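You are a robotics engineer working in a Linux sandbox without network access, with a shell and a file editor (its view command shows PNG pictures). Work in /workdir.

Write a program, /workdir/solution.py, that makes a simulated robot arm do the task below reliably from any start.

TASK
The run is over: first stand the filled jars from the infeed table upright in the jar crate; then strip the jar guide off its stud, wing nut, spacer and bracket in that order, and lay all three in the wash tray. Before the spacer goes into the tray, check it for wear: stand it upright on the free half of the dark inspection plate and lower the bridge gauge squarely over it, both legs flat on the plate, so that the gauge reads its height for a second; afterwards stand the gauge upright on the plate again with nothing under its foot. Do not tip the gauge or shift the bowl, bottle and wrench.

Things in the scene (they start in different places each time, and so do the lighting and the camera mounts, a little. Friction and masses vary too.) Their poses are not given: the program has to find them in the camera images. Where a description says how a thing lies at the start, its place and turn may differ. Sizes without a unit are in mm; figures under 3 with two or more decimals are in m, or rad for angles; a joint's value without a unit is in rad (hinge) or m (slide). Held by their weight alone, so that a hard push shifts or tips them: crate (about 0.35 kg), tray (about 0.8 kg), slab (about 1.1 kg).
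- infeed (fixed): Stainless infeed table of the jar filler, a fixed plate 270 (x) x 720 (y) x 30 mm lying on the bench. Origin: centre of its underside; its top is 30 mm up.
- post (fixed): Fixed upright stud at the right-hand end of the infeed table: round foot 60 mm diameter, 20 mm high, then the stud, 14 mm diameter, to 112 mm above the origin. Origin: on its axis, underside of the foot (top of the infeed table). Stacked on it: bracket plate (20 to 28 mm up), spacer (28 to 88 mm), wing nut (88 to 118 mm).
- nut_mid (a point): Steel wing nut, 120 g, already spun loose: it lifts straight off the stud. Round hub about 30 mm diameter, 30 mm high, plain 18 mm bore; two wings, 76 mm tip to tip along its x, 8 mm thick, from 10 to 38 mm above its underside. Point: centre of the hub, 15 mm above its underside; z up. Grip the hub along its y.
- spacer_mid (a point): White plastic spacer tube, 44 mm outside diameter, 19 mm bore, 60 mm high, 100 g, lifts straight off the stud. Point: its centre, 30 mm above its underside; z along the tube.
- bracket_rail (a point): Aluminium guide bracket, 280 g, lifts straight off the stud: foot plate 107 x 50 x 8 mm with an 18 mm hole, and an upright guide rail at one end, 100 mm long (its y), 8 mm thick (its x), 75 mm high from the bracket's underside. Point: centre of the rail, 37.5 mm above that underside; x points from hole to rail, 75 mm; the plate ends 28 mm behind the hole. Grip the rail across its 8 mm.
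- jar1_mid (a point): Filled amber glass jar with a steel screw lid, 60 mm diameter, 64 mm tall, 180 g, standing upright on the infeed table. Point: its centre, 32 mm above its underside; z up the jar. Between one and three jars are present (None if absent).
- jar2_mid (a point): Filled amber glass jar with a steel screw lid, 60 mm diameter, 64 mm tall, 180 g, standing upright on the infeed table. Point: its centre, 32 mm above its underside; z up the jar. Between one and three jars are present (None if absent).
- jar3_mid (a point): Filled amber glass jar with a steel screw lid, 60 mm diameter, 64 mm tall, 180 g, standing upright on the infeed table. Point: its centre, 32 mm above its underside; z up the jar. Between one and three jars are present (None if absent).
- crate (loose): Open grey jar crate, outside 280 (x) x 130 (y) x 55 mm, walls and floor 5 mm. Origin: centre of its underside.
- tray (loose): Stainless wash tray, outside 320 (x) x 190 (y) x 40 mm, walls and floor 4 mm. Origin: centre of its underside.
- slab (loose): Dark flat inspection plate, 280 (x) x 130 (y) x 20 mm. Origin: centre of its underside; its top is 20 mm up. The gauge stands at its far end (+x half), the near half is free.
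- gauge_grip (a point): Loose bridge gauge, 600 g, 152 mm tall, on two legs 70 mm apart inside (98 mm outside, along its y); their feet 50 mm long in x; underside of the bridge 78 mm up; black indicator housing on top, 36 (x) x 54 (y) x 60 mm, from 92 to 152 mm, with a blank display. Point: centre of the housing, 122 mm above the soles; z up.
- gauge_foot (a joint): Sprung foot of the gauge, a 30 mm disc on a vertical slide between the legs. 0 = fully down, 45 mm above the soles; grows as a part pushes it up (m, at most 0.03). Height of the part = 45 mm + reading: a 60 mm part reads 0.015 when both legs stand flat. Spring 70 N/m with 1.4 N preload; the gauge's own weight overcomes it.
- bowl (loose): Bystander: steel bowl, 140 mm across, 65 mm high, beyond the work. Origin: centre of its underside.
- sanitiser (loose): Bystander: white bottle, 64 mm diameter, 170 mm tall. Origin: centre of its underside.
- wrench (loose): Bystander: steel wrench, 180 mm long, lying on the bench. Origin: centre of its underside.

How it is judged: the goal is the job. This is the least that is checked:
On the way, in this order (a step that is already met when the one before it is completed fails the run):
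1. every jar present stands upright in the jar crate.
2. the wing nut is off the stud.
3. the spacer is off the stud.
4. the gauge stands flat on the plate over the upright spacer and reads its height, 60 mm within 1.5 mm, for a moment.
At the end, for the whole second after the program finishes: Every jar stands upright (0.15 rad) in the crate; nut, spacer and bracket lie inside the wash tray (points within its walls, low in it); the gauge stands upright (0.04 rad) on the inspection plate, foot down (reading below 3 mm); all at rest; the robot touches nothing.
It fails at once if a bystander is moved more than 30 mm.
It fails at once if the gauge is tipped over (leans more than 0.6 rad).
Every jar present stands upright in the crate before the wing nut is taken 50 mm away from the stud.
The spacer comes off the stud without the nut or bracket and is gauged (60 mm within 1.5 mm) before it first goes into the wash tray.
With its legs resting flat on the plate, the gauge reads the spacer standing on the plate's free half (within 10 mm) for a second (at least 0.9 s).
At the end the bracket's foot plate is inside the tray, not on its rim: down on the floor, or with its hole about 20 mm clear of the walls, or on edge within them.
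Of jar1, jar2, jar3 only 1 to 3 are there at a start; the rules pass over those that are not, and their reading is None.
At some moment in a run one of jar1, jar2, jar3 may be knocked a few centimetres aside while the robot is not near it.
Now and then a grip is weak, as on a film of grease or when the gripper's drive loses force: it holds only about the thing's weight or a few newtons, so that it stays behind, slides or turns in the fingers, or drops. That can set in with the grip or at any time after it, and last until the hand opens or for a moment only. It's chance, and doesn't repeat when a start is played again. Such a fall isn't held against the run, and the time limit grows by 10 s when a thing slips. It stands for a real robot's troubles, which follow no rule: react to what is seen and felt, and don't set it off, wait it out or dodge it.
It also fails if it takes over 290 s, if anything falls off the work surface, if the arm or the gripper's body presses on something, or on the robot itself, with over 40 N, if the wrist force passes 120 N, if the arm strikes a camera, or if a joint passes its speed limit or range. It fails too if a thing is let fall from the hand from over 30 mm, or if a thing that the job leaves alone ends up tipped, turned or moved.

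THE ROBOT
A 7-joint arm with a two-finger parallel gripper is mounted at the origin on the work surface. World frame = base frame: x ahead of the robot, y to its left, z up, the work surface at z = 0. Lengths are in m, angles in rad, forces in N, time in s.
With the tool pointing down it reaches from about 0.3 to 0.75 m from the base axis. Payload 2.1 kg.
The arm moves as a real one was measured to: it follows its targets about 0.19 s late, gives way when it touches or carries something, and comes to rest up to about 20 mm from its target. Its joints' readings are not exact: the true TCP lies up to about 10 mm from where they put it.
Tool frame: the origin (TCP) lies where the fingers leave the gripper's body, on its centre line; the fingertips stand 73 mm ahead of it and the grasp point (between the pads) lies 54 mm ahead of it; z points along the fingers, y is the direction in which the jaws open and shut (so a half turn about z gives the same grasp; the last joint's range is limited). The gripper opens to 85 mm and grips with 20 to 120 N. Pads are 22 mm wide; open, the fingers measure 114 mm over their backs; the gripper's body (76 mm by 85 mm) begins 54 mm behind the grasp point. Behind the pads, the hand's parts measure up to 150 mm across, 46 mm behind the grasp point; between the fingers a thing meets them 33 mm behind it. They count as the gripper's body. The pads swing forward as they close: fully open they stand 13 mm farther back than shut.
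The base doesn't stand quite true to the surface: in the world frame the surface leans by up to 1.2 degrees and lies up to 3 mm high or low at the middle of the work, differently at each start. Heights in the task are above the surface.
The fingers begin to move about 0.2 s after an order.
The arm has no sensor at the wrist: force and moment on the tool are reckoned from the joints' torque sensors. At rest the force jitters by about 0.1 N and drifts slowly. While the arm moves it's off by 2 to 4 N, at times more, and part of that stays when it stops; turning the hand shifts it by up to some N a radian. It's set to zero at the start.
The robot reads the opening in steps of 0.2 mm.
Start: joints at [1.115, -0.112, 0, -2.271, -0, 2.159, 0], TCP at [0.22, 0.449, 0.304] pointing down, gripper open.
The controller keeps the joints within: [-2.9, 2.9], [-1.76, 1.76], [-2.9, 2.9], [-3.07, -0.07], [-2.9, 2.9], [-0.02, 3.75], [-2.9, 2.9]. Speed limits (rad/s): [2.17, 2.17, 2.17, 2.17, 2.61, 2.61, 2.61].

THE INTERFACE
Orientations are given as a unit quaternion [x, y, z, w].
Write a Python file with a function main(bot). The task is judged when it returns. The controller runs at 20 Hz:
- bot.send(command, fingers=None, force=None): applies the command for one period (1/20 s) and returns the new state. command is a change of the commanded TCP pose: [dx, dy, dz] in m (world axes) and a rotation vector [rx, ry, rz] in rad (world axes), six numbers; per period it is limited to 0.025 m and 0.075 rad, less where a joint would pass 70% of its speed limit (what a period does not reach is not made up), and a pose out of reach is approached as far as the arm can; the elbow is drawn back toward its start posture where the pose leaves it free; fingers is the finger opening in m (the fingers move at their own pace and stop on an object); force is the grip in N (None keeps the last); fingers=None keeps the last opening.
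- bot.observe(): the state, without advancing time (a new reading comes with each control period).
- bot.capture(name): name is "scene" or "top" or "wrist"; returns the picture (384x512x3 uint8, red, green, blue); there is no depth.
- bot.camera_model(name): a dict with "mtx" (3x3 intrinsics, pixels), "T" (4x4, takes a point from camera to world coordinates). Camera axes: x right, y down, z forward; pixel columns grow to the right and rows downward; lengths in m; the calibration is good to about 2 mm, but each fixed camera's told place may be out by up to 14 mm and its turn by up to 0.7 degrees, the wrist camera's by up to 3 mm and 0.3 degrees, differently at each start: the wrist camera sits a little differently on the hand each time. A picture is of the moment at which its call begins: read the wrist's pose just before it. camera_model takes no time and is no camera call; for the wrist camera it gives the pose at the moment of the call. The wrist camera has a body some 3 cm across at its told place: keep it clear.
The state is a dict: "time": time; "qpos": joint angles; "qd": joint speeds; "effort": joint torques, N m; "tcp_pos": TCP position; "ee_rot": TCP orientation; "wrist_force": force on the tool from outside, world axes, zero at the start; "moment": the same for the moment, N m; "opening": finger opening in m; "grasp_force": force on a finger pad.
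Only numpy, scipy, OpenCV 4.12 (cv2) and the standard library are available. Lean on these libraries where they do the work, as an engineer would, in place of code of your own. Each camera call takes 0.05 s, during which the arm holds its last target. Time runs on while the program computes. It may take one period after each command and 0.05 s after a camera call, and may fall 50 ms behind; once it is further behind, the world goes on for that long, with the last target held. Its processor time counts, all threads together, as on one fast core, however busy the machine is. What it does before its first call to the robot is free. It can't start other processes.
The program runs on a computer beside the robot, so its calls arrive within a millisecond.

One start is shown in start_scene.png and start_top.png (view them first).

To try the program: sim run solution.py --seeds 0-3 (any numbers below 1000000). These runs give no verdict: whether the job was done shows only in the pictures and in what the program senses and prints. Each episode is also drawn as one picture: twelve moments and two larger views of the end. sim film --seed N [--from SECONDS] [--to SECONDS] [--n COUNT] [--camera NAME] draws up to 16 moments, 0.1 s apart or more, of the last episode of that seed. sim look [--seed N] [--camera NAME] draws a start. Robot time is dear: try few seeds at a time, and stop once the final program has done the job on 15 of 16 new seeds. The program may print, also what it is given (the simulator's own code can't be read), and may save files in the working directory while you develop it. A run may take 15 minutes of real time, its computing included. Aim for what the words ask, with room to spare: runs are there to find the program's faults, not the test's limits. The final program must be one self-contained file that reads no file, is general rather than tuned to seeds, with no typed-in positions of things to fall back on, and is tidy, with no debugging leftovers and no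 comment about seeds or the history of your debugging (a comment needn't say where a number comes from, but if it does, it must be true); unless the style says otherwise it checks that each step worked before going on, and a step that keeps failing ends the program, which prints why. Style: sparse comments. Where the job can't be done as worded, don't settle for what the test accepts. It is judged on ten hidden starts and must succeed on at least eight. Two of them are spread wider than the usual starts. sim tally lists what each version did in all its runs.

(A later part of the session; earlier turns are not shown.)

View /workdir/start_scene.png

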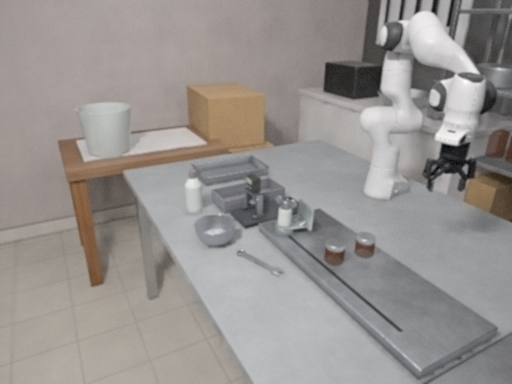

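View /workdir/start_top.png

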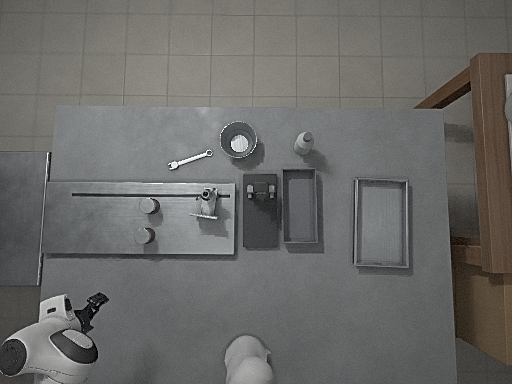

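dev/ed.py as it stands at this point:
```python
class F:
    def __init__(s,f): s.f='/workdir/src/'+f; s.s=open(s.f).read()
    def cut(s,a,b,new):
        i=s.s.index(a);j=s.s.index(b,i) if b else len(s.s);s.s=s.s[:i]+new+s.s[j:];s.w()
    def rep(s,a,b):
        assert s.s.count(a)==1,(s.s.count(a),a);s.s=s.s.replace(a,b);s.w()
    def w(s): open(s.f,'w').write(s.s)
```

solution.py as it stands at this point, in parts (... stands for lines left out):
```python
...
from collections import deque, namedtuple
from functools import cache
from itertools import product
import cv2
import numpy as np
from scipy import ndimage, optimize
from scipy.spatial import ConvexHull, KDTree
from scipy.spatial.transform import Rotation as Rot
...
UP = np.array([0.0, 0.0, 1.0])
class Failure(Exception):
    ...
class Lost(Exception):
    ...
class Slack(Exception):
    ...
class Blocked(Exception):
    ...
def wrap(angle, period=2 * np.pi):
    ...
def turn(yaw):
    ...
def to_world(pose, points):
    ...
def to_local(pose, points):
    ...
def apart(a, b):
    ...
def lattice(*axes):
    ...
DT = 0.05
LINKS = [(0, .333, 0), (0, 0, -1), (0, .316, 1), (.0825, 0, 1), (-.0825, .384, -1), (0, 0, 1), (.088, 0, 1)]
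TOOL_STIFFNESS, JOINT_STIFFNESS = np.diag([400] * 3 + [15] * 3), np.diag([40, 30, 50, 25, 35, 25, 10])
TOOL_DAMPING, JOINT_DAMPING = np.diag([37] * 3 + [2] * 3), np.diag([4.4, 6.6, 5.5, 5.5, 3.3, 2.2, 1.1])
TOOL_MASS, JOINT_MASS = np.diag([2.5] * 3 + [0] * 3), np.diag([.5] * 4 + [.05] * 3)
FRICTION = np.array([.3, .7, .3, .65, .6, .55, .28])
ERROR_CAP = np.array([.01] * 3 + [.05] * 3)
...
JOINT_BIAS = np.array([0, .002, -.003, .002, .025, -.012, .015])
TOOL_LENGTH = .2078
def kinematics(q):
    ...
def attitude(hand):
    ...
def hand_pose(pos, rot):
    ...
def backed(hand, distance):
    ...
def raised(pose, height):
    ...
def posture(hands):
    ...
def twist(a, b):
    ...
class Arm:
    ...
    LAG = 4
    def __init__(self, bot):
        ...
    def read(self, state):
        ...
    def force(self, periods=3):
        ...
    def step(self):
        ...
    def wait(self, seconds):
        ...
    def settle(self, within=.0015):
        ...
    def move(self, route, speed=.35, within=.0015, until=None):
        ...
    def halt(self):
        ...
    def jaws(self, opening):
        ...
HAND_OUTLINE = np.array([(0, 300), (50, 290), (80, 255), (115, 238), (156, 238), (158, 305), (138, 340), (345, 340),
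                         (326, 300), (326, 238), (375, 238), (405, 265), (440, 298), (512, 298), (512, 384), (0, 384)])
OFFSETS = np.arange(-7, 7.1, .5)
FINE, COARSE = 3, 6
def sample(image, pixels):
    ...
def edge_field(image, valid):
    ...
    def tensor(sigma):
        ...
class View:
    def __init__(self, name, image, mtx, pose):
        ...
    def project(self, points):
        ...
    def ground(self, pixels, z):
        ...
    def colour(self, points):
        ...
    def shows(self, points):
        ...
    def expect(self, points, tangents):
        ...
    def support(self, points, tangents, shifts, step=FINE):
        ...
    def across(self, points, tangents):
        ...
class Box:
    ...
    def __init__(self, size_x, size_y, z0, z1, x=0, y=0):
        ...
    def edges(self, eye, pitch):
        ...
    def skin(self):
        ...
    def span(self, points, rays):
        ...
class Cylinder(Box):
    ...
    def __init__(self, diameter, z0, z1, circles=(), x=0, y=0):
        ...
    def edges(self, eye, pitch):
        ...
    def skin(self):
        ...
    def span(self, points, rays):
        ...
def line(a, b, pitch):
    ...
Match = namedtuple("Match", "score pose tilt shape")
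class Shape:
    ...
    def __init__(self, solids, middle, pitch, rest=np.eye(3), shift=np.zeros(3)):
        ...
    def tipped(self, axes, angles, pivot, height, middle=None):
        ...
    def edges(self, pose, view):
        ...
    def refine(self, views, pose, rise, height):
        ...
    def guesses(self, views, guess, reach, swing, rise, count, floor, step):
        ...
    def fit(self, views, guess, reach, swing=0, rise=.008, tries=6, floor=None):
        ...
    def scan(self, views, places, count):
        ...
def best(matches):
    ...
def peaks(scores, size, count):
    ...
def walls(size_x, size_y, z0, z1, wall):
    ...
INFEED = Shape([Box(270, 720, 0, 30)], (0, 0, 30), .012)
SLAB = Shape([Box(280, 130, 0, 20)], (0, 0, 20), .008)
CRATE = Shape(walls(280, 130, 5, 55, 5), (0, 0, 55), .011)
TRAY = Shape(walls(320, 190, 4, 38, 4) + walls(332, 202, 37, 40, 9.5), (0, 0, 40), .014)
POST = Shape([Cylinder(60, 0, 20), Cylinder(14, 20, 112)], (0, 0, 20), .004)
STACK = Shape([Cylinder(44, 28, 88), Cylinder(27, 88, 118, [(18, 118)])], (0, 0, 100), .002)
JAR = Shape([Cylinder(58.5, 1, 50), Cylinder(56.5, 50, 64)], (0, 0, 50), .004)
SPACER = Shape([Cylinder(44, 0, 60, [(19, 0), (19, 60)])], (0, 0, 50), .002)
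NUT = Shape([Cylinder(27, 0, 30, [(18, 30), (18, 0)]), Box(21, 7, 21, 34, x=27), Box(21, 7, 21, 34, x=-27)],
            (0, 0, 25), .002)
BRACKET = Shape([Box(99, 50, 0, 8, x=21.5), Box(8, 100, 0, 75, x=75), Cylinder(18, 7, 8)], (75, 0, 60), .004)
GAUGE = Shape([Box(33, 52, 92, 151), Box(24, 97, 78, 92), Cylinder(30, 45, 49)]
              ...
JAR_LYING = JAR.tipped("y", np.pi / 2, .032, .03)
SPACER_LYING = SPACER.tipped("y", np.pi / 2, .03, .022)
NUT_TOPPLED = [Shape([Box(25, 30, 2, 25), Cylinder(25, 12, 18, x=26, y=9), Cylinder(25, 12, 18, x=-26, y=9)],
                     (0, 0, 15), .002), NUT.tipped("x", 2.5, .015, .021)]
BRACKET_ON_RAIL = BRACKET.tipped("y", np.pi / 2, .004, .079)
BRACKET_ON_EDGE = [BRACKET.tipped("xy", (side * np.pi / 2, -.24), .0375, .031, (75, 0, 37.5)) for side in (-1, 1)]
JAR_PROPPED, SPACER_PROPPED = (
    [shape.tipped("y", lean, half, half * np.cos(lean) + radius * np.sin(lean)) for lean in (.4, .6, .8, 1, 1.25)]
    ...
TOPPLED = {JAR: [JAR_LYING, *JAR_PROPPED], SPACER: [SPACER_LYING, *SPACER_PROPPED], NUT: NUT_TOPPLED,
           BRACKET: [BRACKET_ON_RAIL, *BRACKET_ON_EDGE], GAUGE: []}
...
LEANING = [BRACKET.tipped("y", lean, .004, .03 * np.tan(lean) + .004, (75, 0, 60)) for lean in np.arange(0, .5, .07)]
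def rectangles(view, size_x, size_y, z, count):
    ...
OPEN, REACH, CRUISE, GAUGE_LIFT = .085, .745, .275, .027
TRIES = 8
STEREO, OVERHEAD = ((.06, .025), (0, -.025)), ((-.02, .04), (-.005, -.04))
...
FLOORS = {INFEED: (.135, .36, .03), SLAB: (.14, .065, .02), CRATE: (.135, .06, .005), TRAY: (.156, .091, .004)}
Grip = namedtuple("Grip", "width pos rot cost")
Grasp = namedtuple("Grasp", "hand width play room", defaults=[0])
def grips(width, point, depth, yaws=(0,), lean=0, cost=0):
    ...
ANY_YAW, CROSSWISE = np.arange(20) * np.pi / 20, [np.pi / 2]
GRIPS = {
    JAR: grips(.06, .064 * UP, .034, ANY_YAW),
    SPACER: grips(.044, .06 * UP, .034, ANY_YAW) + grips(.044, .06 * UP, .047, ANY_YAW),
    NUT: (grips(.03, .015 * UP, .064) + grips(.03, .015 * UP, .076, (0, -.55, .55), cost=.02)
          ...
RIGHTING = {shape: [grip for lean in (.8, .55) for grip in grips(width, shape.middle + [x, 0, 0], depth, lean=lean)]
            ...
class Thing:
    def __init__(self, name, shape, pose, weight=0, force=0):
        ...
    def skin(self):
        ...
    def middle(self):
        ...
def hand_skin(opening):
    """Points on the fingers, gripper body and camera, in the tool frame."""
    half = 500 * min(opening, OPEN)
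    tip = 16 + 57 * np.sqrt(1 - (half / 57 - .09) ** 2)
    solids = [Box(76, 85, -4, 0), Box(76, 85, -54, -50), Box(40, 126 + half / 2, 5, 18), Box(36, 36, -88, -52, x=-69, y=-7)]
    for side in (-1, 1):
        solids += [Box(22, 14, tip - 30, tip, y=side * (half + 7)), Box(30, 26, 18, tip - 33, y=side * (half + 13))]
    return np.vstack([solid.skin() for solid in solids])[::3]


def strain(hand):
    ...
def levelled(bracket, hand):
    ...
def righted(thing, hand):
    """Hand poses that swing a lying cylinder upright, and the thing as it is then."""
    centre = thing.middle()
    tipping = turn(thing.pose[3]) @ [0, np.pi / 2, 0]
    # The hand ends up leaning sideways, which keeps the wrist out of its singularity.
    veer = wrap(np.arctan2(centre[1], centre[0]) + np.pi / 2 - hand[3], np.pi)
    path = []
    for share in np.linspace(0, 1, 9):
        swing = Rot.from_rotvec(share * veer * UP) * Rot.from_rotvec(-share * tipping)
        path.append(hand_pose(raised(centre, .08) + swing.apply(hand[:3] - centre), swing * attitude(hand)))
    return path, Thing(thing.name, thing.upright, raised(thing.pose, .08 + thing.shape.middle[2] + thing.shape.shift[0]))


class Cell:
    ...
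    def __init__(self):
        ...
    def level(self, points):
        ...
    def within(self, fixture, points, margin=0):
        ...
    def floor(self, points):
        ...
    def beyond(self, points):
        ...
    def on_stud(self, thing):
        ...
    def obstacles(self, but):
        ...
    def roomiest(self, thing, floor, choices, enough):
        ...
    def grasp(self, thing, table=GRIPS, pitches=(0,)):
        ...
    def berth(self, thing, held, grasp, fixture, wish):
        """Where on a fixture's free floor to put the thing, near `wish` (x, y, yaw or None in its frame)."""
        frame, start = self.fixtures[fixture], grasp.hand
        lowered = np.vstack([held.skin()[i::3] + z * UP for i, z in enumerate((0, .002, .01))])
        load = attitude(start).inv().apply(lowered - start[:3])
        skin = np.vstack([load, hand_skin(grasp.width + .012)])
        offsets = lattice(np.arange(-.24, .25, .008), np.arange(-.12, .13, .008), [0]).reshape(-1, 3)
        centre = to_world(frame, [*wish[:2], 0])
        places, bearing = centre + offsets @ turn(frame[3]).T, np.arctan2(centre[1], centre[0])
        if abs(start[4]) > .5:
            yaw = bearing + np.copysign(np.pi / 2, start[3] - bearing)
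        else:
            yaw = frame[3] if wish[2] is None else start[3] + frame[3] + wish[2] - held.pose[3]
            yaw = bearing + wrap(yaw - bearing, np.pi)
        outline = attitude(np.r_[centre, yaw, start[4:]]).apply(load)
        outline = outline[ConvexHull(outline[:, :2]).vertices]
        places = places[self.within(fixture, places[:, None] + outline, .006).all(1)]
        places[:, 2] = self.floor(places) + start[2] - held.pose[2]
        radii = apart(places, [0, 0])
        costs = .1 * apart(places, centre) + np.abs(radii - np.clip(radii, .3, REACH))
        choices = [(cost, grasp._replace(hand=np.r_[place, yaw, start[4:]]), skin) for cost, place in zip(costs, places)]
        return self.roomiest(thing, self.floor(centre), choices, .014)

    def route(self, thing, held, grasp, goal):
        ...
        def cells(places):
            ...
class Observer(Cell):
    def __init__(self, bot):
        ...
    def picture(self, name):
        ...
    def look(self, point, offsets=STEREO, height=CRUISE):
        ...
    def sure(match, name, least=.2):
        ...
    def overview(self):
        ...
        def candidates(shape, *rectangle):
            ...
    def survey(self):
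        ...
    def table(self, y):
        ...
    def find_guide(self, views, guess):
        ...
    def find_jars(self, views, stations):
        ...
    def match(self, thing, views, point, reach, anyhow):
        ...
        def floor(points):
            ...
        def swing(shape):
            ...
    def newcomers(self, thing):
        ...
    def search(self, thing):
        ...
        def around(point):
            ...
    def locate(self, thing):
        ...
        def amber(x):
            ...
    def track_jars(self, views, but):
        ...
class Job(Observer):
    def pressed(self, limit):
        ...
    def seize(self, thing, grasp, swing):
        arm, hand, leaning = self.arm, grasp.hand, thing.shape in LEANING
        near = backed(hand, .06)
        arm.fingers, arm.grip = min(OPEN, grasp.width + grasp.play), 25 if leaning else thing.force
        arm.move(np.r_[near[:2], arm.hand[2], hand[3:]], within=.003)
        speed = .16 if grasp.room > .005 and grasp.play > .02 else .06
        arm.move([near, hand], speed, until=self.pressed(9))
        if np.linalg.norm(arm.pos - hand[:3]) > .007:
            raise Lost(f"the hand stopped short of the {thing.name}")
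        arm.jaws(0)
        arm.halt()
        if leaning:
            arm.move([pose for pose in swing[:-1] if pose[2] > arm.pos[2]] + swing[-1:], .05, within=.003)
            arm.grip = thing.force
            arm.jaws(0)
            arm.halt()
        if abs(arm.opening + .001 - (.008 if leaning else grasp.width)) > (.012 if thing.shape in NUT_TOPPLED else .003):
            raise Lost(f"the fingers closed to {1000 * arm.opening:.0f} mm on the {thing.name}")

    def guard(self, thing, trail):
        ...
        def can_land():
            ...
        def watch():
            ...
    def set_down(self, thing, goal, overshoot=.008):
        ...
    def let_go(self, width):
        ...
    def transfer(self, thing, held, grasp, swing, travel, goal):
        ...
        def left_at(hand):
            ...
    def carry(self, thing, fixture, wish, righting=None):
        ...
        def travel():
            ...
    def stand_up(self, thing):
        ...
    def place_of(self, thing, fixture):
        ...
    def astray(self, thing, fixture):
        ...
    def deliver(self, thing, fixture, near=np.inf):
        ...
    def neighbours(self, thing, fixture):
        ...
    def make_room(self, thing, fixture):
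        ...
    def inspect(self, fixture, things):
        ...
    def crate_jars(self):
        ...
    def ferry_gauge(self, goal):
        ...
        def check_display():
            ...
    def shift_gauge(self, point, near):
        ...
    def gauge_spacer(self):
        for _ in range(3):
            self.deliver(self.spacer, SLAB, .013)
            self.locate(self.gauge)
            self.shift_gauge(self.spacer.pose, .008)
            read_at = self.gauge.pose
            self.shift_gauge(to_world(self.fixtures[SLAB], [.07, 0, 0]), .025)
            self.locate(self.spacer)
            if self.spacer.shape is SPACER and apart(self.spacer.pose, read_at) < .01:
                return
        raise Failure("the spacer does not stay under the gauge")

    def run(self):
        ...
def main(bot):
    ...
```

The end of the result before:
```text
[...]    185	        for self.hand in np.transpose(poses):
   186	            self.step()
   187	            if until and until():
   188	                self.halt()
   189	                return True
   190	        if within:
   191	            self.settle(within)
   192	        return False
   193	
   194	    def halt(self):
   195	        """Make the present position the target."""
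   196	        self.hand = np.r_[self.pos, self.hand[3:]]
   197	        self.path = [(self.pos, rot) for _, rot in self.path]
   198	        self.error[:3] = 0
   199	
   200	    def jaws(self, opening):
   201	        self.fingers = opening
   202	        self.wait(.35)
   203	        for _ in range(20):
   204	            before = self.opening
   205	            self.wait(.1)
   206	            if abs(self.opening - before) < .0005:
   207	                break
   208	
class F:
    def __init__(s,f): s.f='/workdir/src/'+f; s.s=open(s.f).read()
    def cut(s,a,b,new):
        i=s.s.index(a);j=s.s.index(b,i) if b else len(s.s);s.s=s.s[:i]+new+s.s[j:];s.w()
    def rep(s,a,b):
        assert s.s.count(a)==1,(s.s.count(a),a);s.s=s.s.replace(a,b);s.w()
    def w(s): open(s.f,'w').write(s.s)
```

```bash
cd /workdir && python3 - <<'E'
import sys; sys.path.insert(0,'dev')
from ed import F
f=F('c_task.py')
f.rep("Box(40, 126 + half / 2, 5, 18), Box(36,","Box(40, 126 + half / 2, 5, 18),\n              Box(36,")
f.rep("    return path, Thing(thing.name, thing.upright, raised(thing.pose, .08 + thing.shape.middle[2] + thing.shape.shift[0]))",
"    base = raised(thing.pose, .08 + thing.shape.middle[2] + thing.shape.shift[0])\n    return path, Thing(thing.name, thing.upright, base)")
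f.rep("skin) for cost, place in zip","skin)\n                   for cost, place in zip")
f.rep("        if abs(arm.opening + .001 - (.008 if leaning else grasp.width)) > (.012 if thing.shape in NUT_TOPPLED else .003):",
"        tolerance = .012 if thing.shape in NUT_TOPPLED else .003\n        if abs(arm.opening + .001 - (.008 if leaning else grasp.width)) > tolerance:")
f.rep("            read_at = self.gauge.pose\n","            self.arm.wait(1)  # Standing free, the gauge takes its reading.\n            read_at = self.gauge.pose\n")
E
cat src/*.py > solution.py; awk 'length>120' solution.py
python3 - <<'E'
import ast,re
s=open('/workdir/solution.py').read();t=ast.parse(s)
names=set()
for n in ast.walk(t):
    if isinstance(n,(ast.FunctionDef,ast.ClassDef)):names.add(n.name)
    if isinstance(n,ast.Name) and isinstance(n.ctx,ast.Store):names.add(n.id)
    if isinstance(n,ast.alias):names.add(n.asname or n.name)
print([n for n in names if len(re.findall(r'\b'+n+r'\b',s))<2])
E
grep -n '#' solution.py; time sim run solution.py --seeds 100-103
```

```text
['main']
58:# ---------------------------------------------------------------- arm
67:# Added to the joints' readings; fitted to wrist pictures of the fixtures.
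210:# ---------------------------------------------------------------- vision
212:# Where the open hand shows in the wrist picture.
367:        # Edges seen end-on are thinned out, hidden ones dropped.
474:# Freed of nut and spacer, the bracket tips over the edge of the stud's foot.
496:# ---------------------------------------------------------------- planning
501:# Half length, half width and height of the surface that each fixture offers.
535:# Slanted grips from which a lying cylinder can be swung upright.
585:    # The hand ends up leaning sideways, which keeps the wrist out of its singularity.
688:        # Jars may have been knocked anywhere in the crate.
716:# ---------------------------------------------------------------- looking
840:                # Any corner half matches a rectangular outline.
903:# ---------------------------------------------------------------- the job
1108:        # Square up before the legs pass the spacer.
1132:            self.arm.wait(1)  # Standing free, the gauge takes its reading.
seed 100: ran (183.41 s, 7.06 s of it while the program computed)
  peaks (forces smoothed over 0.04 s; joint_speed as a share of its limit): {'wrist_N': 11.31, 'joint_speed': 0.45}
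  printed:
    the gauge has slid in the fingers
    the grip on the spacer has gone weak
    job done
seed 101: ran (186.29 s, 6.99 s of it while the program computed)
  peaks (forces smoothed over 0.04 s; joint_speed as a share of its limit): {'wrist_N': 13.34, 'joint_speed': 0.48}
  printed:
    job done
seed 102: ran (149.66 s, 6.66 s of it while the program computed)
  peaks (forces smoothed over 0.04 s; joint_speed as a share of its limit): {'wrist_N': 11.88, 'joint_speed': 0.47}
  printed:
    job done
seed 103: ran (202.06 s, 10.66 s of it while the program computed)
  peaks (forces smoothed over 0.04 s; joint_speed as a share of its limit): {'wrist_N': 11.88, 'joint_speed': 0.45}
  printed:
    the fingers closed to 0 mm on the jar
    job done
seed 100 drawn, picture: /workdir/pics/film_77_100.png
seed 101 drawn, picture: /workdir/pics/film_77_101.png
seed 102 drawn, picture: /workdir/pics/film_77_102.png
seed 103 drawn, picture: /workdir/pics/film_77_103.png
4 run

real	5m6.773s
user	0m0.041s
sys	0m0.008s
```

View /workdir/pics/film_77_100.png

View /workdir/pics/film_77_101.png

View /workdir/pics/film_77_102.png

View /workdir/pics/film_77_103.png

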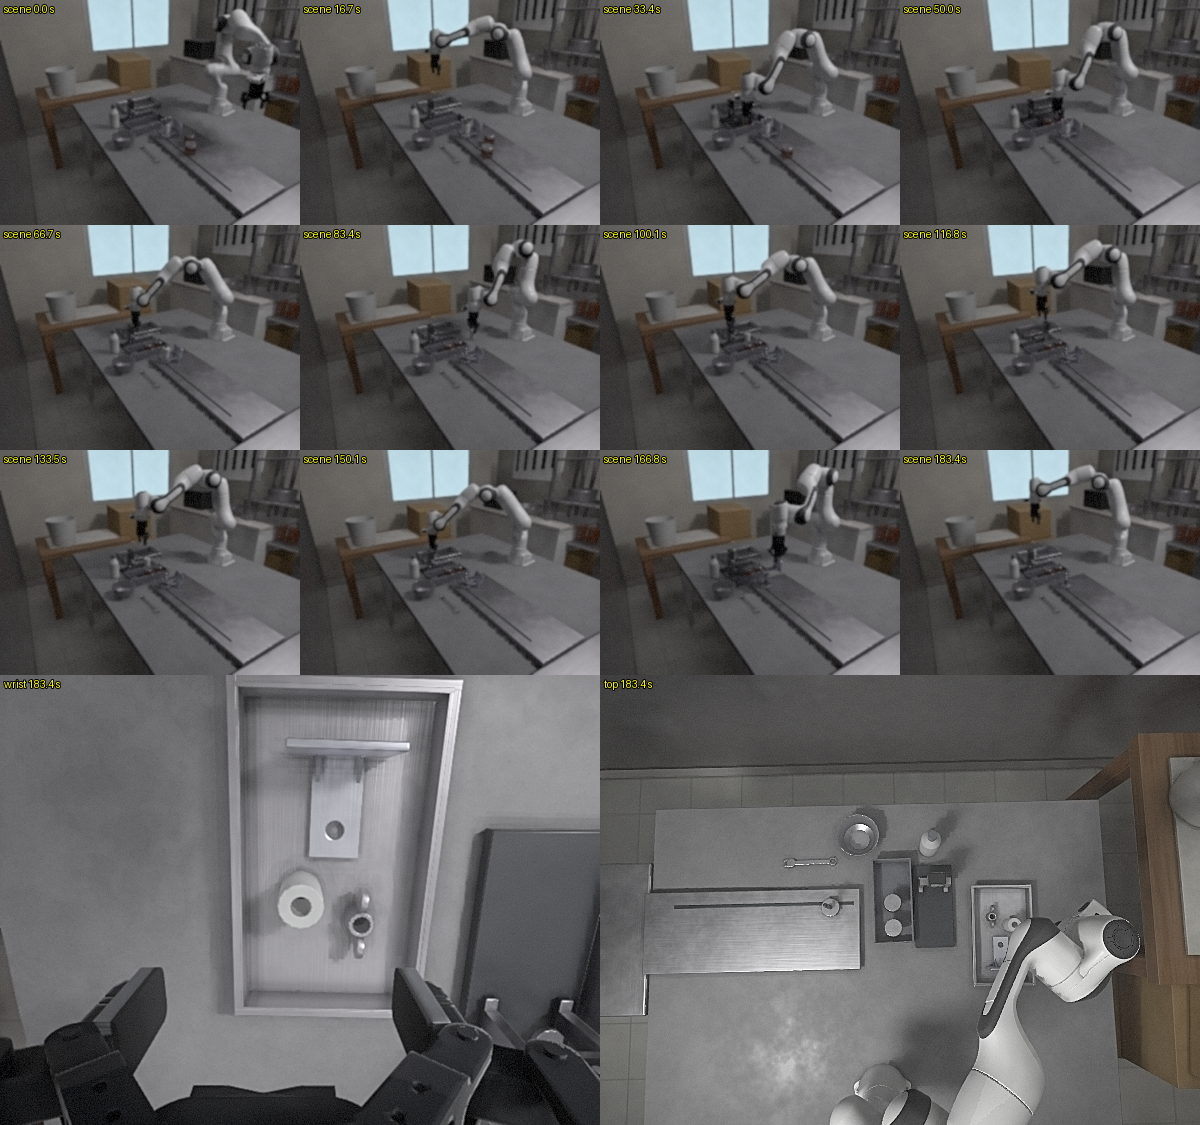

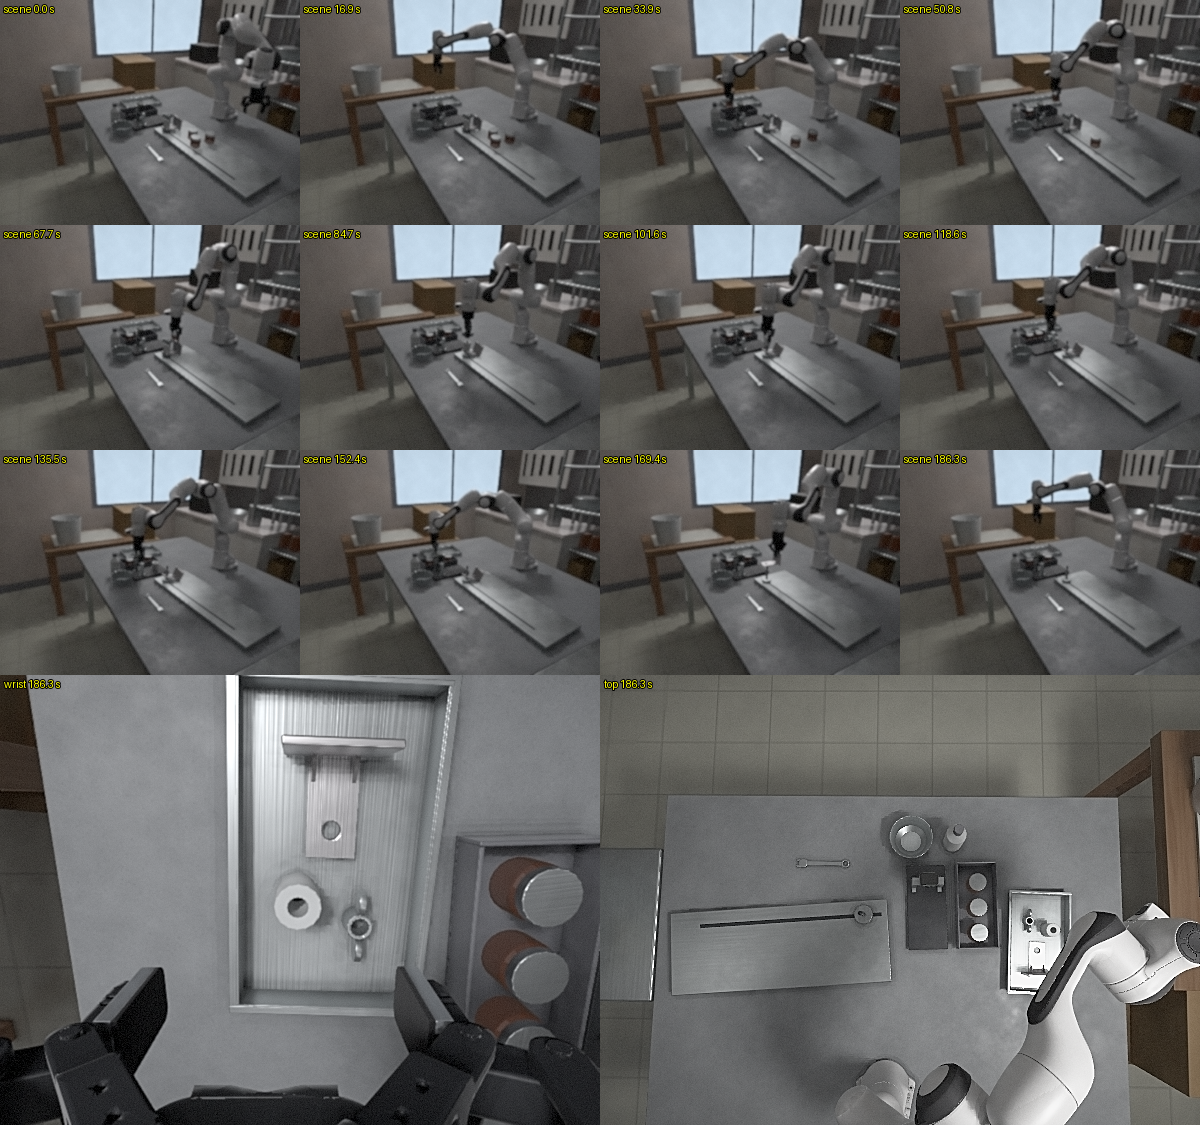

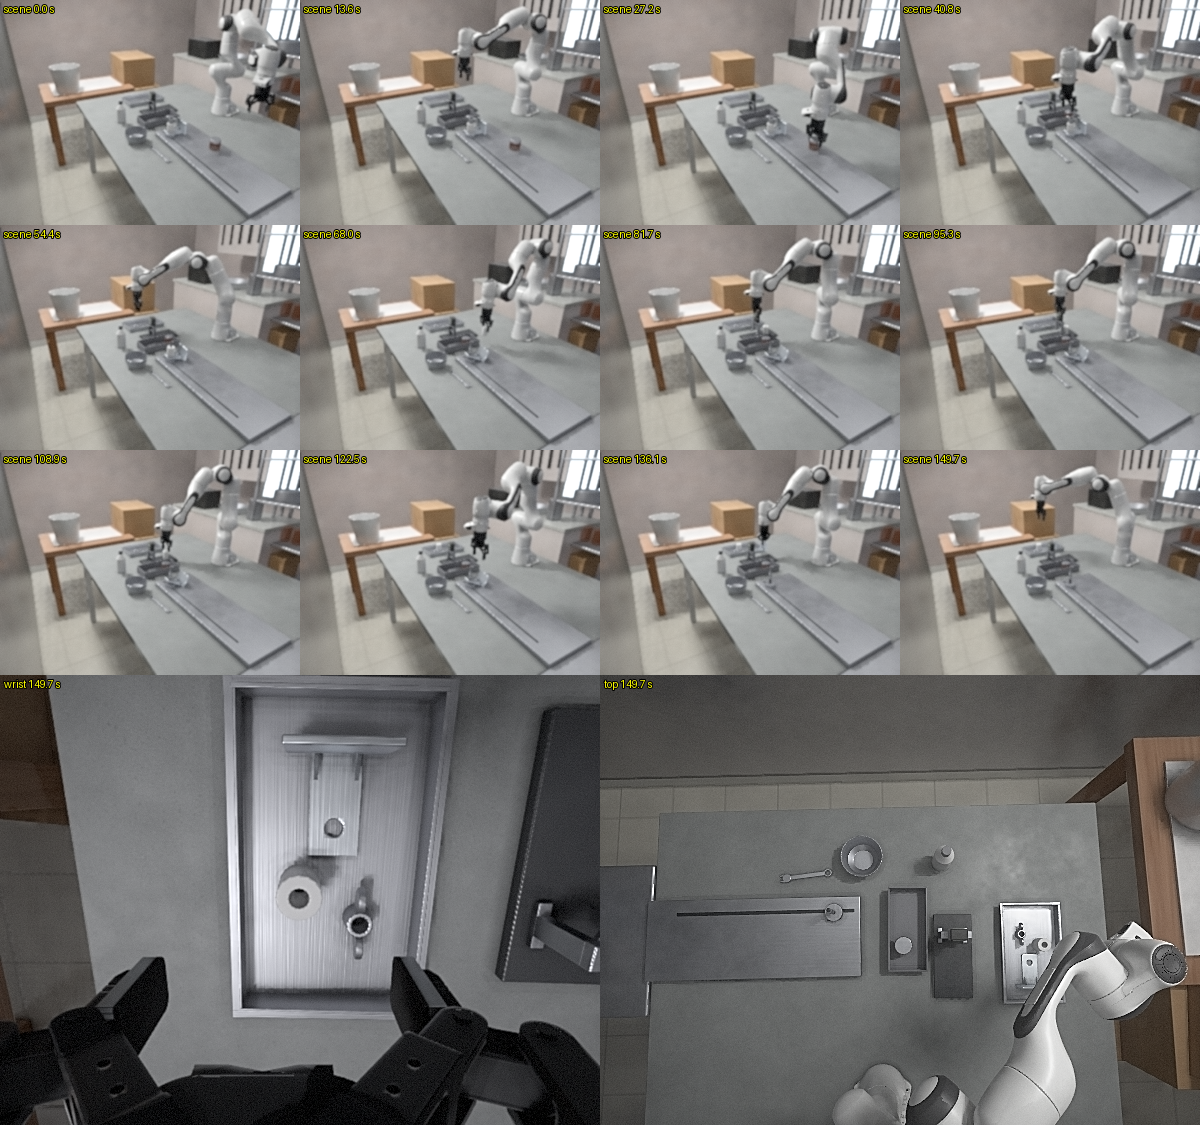

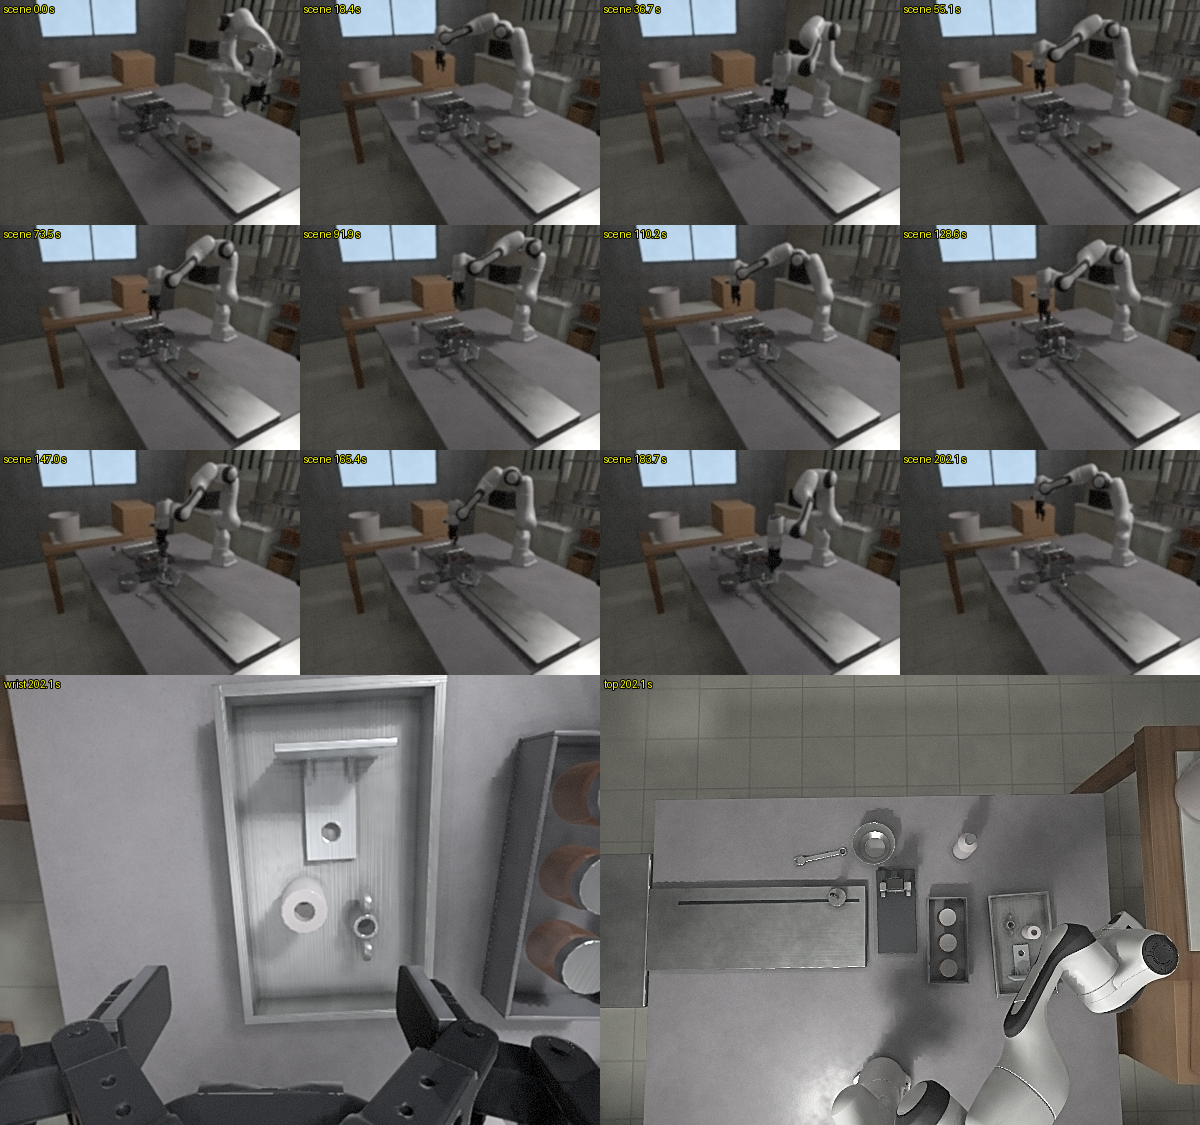

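```bash
cd /workdir && sim film --seed 103 --from 23 --to 45 --n 16 --camera wrist; sim film --seed 100 --from 92 --to 137 --n 16 --camera wrist
```

```text
picture: /workdir/pics/part_6_103.png
picture: /workdir/pics/part_7_100.png
```

View /workdir/pics/part_6_103.png

View /workdir/pics/part_7_100.png

```bash
cd /workdir && sed -n 222,408p src/c_task.py
```

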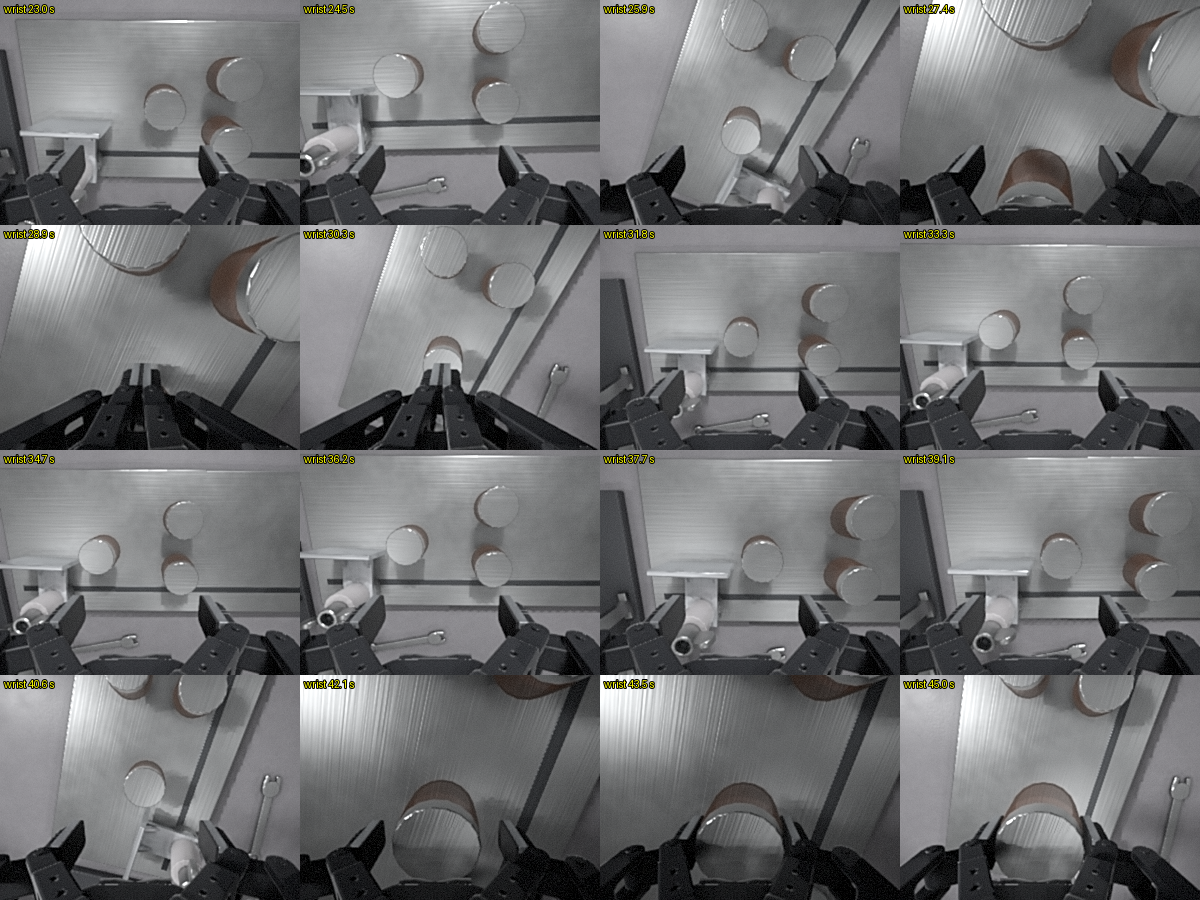

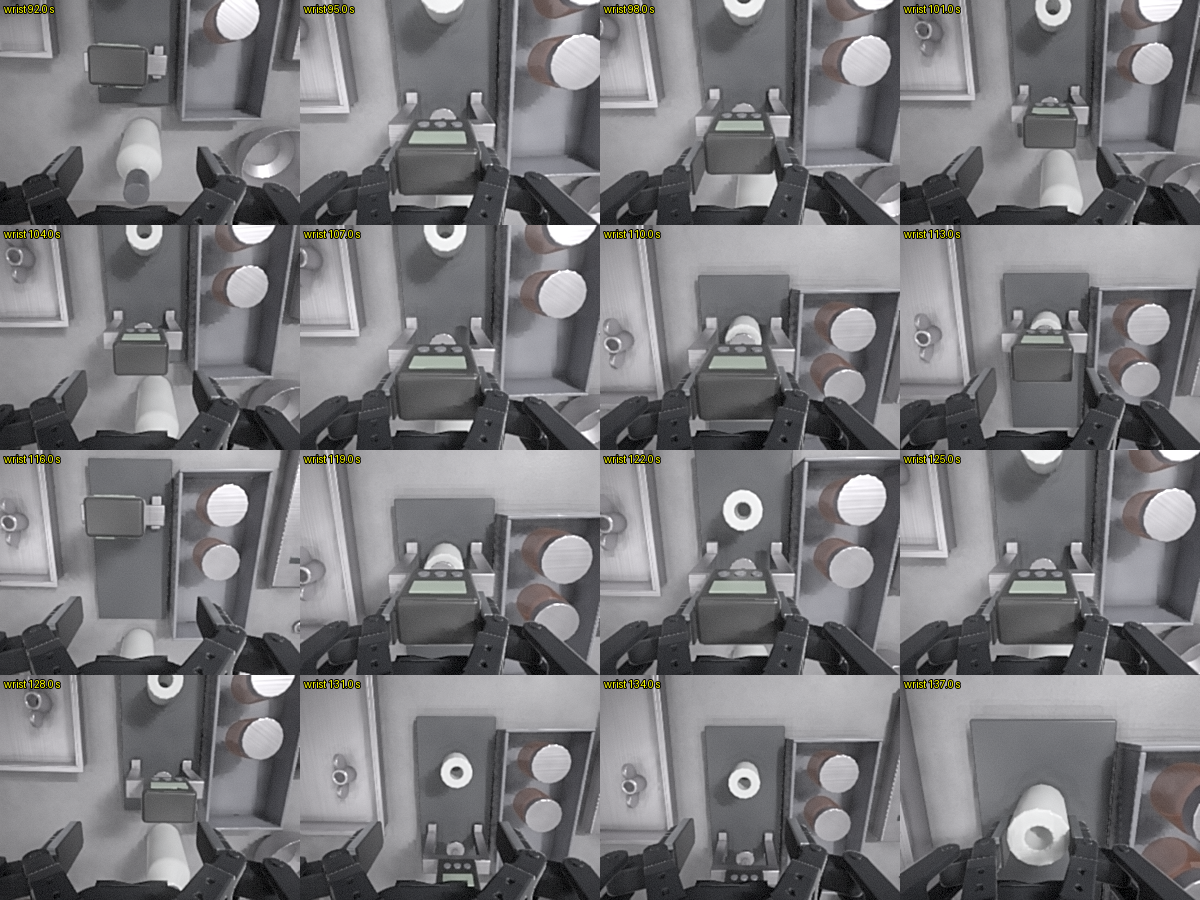

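```text
# ---------------------------------------------------------------- looking

class Observer(Cell):
    def __init__(self, bot):
        super().__init__()
        self.bot, self.arm = bot, Arm(bot)
        self.home, self.top = self.arm.hand, self.picture("top")

    def picture(self, name):
        model = self.bot.camera_model(name)
        pose = model["T"]
        if name == "wrist":
            q = self.bot.observe()["qpos"]
            pose = kinematics(q + JOINT_BIAS)[0] @ np.linalg.inv(kinematics(q)[0]) @ pose
        return View(name, self.bot.capture(name), model["mtx"], pose)

    def look(self, point, offsets=STEREO, height=CRUISE):
        views = []
        for offset in sorted(offsets, key=lambda offset: apart(point[:2] + offset, self.arm.hand)):
            xy = point[:2] + offset
            xy *= np.clip(np.hypot(*xy), .3, REACH - .4 * (height - CRUISE)) / np.hypot(*xy)
            self.arm.fingers = OPEN
            self.arm.move(np.r_[xy, self.level(xy) + height, 0, 0, 0], .4, within=.003)
            if np.linalg.norm(self.arm.pos - self.arm.hand[:3]) > .04:
                raise Failure("the arm does not follow its path")
            views.append(self.picture("wrist"))
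        return views

    @staticmethod
    def sure(match, name, least=.2):
        if match.score < least:
            raise Failure(f"cannot make out the {name}")
        return match.pose

    def overview(self):
        """Rough poses of the fixtures from the top camera."""
        def candidates(shape, *rectangle):
            matches = [shape.refine([self.top], pose, 0, 0) for pose in rectangles(self.top, *rectangle)]
            matches = [m for m in matches if not any(self.within(f, m.pose, -.035) for f in self.fixtures)]
            if not matches:
                raise Failure("the top camera does not show the infeed, plate, tray and crate")
            return matches

        near_half = lattice(np.linspace(-.11, 0, 8), np.linspace(-.04, .04, 6), [.02]).reshape(-1, 3)
        self.fixtures[INFEED] = best(candidates(INFEED, .27, .72, .03, 3)).pose
        self.fixtures[SLAB] = max(candidates(SLAB, .28, .13, .02, 8), key=lambda m: m.score - np.log(
            np.percentile(self.top.colour(to_world(m.pose, near_half)), 75))).pose
        self.fixtures[TRAY] = best(candidates(TRAY, .325, .195, .04, 6)).pose
        self.fixtures[CRATE] = best(candidates(CRATE, .275, .125, .055, 10)).pose

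    def survey(self):
        self.overview()
        fixtures, names = self.fixtures, {INFEED: "infeed", SLAB: "plate", CRATE: "crate", TRAY: "tray"}
        stations = (.22, .06, -.1, -.26)
        sweep = [self.look(to_world(fixtures[INFEED], [0, y, 0]), [(.02, 0)], .35)[0] for y in stations]
        fixtures[INFEED] = INFEED.fit(sweep, fixtures[INFEED], .045, .03, .005).pose
        stack = best(STACK.scan(sweep[-1:], self.table(stations[-1]), 5)).pose
        close_ups = self.look(stack, STEREO + ((.05, -.04),))
        views = {INFEED: sweep}
        for shape in sorted((SLAB, CRATE, TRAY), key=lambda shape: -fixtures[shape][1]):
            views[shape] = self.look(fixtures[shape], OVERHEAD, .34)
            fixtures[shape] = shape.fit(views[shape], fixtures[shape], .06, .07, .012).pose

        equations = []
        for shape, name in names.items():
            skin = to_world(fixtures[shape], shape.skin)
            useful = [view for view in sum(views.values(), close_ups) if view in views[shape] or view.shows(skin) > .6]
            match = shape.fit(useful, fixtures[shape] * [1, 1, 0, 1], .014, .02, .012)
            x, y, z, _ = fixtures[shape] = self.sure(match, name)
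            equations += [(1, x, y, z), (0, .2, 0, -.2 * match.tilt[1])]
        equations = np.array(equations)
        self.plane = optimize.least_squares(lambda plane: equations @ np.r_[plane, -1] / .002, self.plane,
                                            loss="soft_l1").x
        self.find_guide(close_ups, stack)
        self.find_jars(sweep, stations)
        place = to_world(fixtures[SLAB], [.07, 0, 0])
        match = GAUGE.fit(views[SLAB], np.r_[place[:2], self.floor(place), fixtures[SLAB][3]], .04, .4, .002)
        self.gauge = Thing("gauge", GAUGE, self.sure(match, "gauge"), 5.9, 90)
        self.things = [*self.jars, self.nut, self.spacer, self.bracket, self.gauge]

    def table(self, y):
        """A grid of places on a stretch of the infeed table."""
        places = lattice(np.arange(-.135, .135, .003), np.arange(y - .12, y + .12, .003), [.03])
        return to_world(self.fixtures[INFEED], places[:, :, 0])

    def find_guide(self, views, guess):
        match = STACK.fit(views, np.r_[guess[:2], self.floor(guess), 0], .015, 0, .002, 10)
        stud = self.fixtures[POST] = self.sure(match, "jar guide")
        self.nut = Thing("wing nut", NUT, NUT.fit(views, raised(stud, .088), .003, np.pi / 2, .001).pose, 1.2, 50)
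        self.spacer = Thing("spacer", SPACER, raised(stud, .028), 1, 50)
        self.bracket = Thing("bracket", BRACKET, BRACKET.fit(views, raised(stud, .02), .003, np.pi, .001).pose, 2.7, 80)

    def find_jars(self, views, stations):
        sightings = [match for view, y in zip(views, stations) for match in JAR.scan([view], self.table(y), 4)]
        for match in sorted(sightings, key=lambda match: -match.score):
            taken = [self.fixtures[POST]] + [jar.pose for jar in self.jars]
            if match.score > .35 and apart(match.pose, taken).min() > .05:
                self.jars.append(Thing("jar", JAR, match.pose, 1.8, 60))
        if not 1 <= len(self.jars) <= 3:
            raise Failure(f"{len(self.jars)} jars seen on the infeed table")

    def match(self, thing, views, point, reach, anyhow):
        """The best fit near a point, lying as the thing last did or, with `anyhow`, in any way."""
        taken = [other.middle() for other in self.things if other is not thing] + [self.fixtures[POST]]

        def floor(points):
            return np.where(np.min([apart(points, p) for p in taken], 0) < .03, np.nan, self.floor(points))

        def swing(shape):
            return 0 if shape in (JAR, SPACER) else .3 if not anyhow else .8 if shape is GAUGE else np.pi

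        matches, on_stud = [], self.on_stud(thing)
        if on_stud:
            seat = raised(self.fixtures[POST], {NUT: .088, SPACER: .028, BRACKET: .02}[thing.upright])
            seat[3] = thing.pose[3]
            for shape in LEANING if thing is self.bracket else [thing.upright]:
                matches.append(shape.fit(views, seat, .004, .4 if thing is self.bracket else swing(shape), .001, 3))
            if anyhow and thing is self.bracket:
                matches.append(LEANING[-2].fit(views, seat, .004, np.pi, .001, 3))
                matches.append(LEANING[-1].fit(views, raised(seat, .04), .003, .4, .04, 3))
        if anyhow or not on_stud:
            guess = np.r_[point[:2], self.floor(point), thing.pose[3]]
            for shape in [thing.upright, *TOPPLED[thing.upright]] if anyhow else [thing.shape]:
                match = shape.fit(views, guess, reach, swing(shape), .001, 8, None if thing is self.gauge else floor)
                # Any corner half matches a rectangular outline.
                boxy = shape is not thing.upright and thing is not self.nut
                matches.append(match._replace(score=match.score - .12 * boxy))
        return best(matches)

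    def newcomers(self, thing):
        """Places where the top camera shows something new that is not accounted for."""
        self.arm.move(self.home, .4, within=.003)
        now, before = (np.linalg.norm(view.field, axis=2) for view in (self.picture("top"), self.top))
        fresh = cv2.GaussianBlur(np.maximum(now - cv2.dilate(before, np.ones((3, 3))) - .15, 0), (0, 0), 6)
        places = self.top.ground(peaks(fresh, 25, 25)[:, ::-1], .04)
        return [p for p in places if .25 < np.hypot(*p[:2]) < .8 and p[0] > .15 and apart(p, self.home) > .15
                and all(apart(p, other.middle()) > .05 for other in self.things if other is not thing)][:3]

    def search(self, thing):
        """Yields (match, views) from ever wider searches."""
        def around(point):
            views = self.look(point, ((.01, .035), (-.005, -.035)), .32)
            match = self.match(thing, views, point, {GAUGE: .06, BRACKET: .11}.get(thing.upright, .17), True)
            views = self.look(to_world(match.pose, match.shape.middle))
            return self.match(thing, views, match.pose, .025, True), views

        if not thing.fell:
            views = self.look(thing.middle())
            yield self.match(thing, views, thing.pose, .02, False), views
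            if thing.shape is JAR:
                yield self.match(thing, views, thing.pose, .09, False), views
        yield around(thing.pose)
        print(f"searching for the {thing.name}")
        yield from map(around, self.newcomers(thing))

    def locate(self, thing):
        found = []
        for match, views in self.search(thing):
            found.append((match, views))
            if match.score > thing.convincing:
                break
        match, views = max(found, key=lambda pair: pair[0].score)
        thing.pose, thing.shape = self.sure(match, thing.name, .9 * thing.convincing), match.shape

        def amber(x):
            strip = to_world(thing.pose, lattice([x], np.linspace(-.01, .01, 9), [.06]).reshape(-1, 3))
            red, _, blue = sum(view.colour(strip).mean(0) for view in views) + 1
            return red / blue

        if thing.shape is JAR_LYING and amber(.026) > amber(-.026):
            thing.pose[3] += np.pi
        if thing.shape is JAR and thing.fell and amber(0) > 1.3:
            raise Failure("a jar has fallen onto its lid")
        thing.fell = False
        self.track_jars(views, thing)

    def track_jars(self, views, but):
        """Follow the standing jars in view, in case one was knocked."""
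        for jar in self.jars:
            if jar is not but and jar.shape is JAR and all(view.shows(jar.skin()) > .7 for view in views):
                for reach in (.006, .09):
                    match = self.match(jar, views, jar.pose, reach, False)
                    if match.score > .35:
                        jar.pose = match.pose
                        break
```

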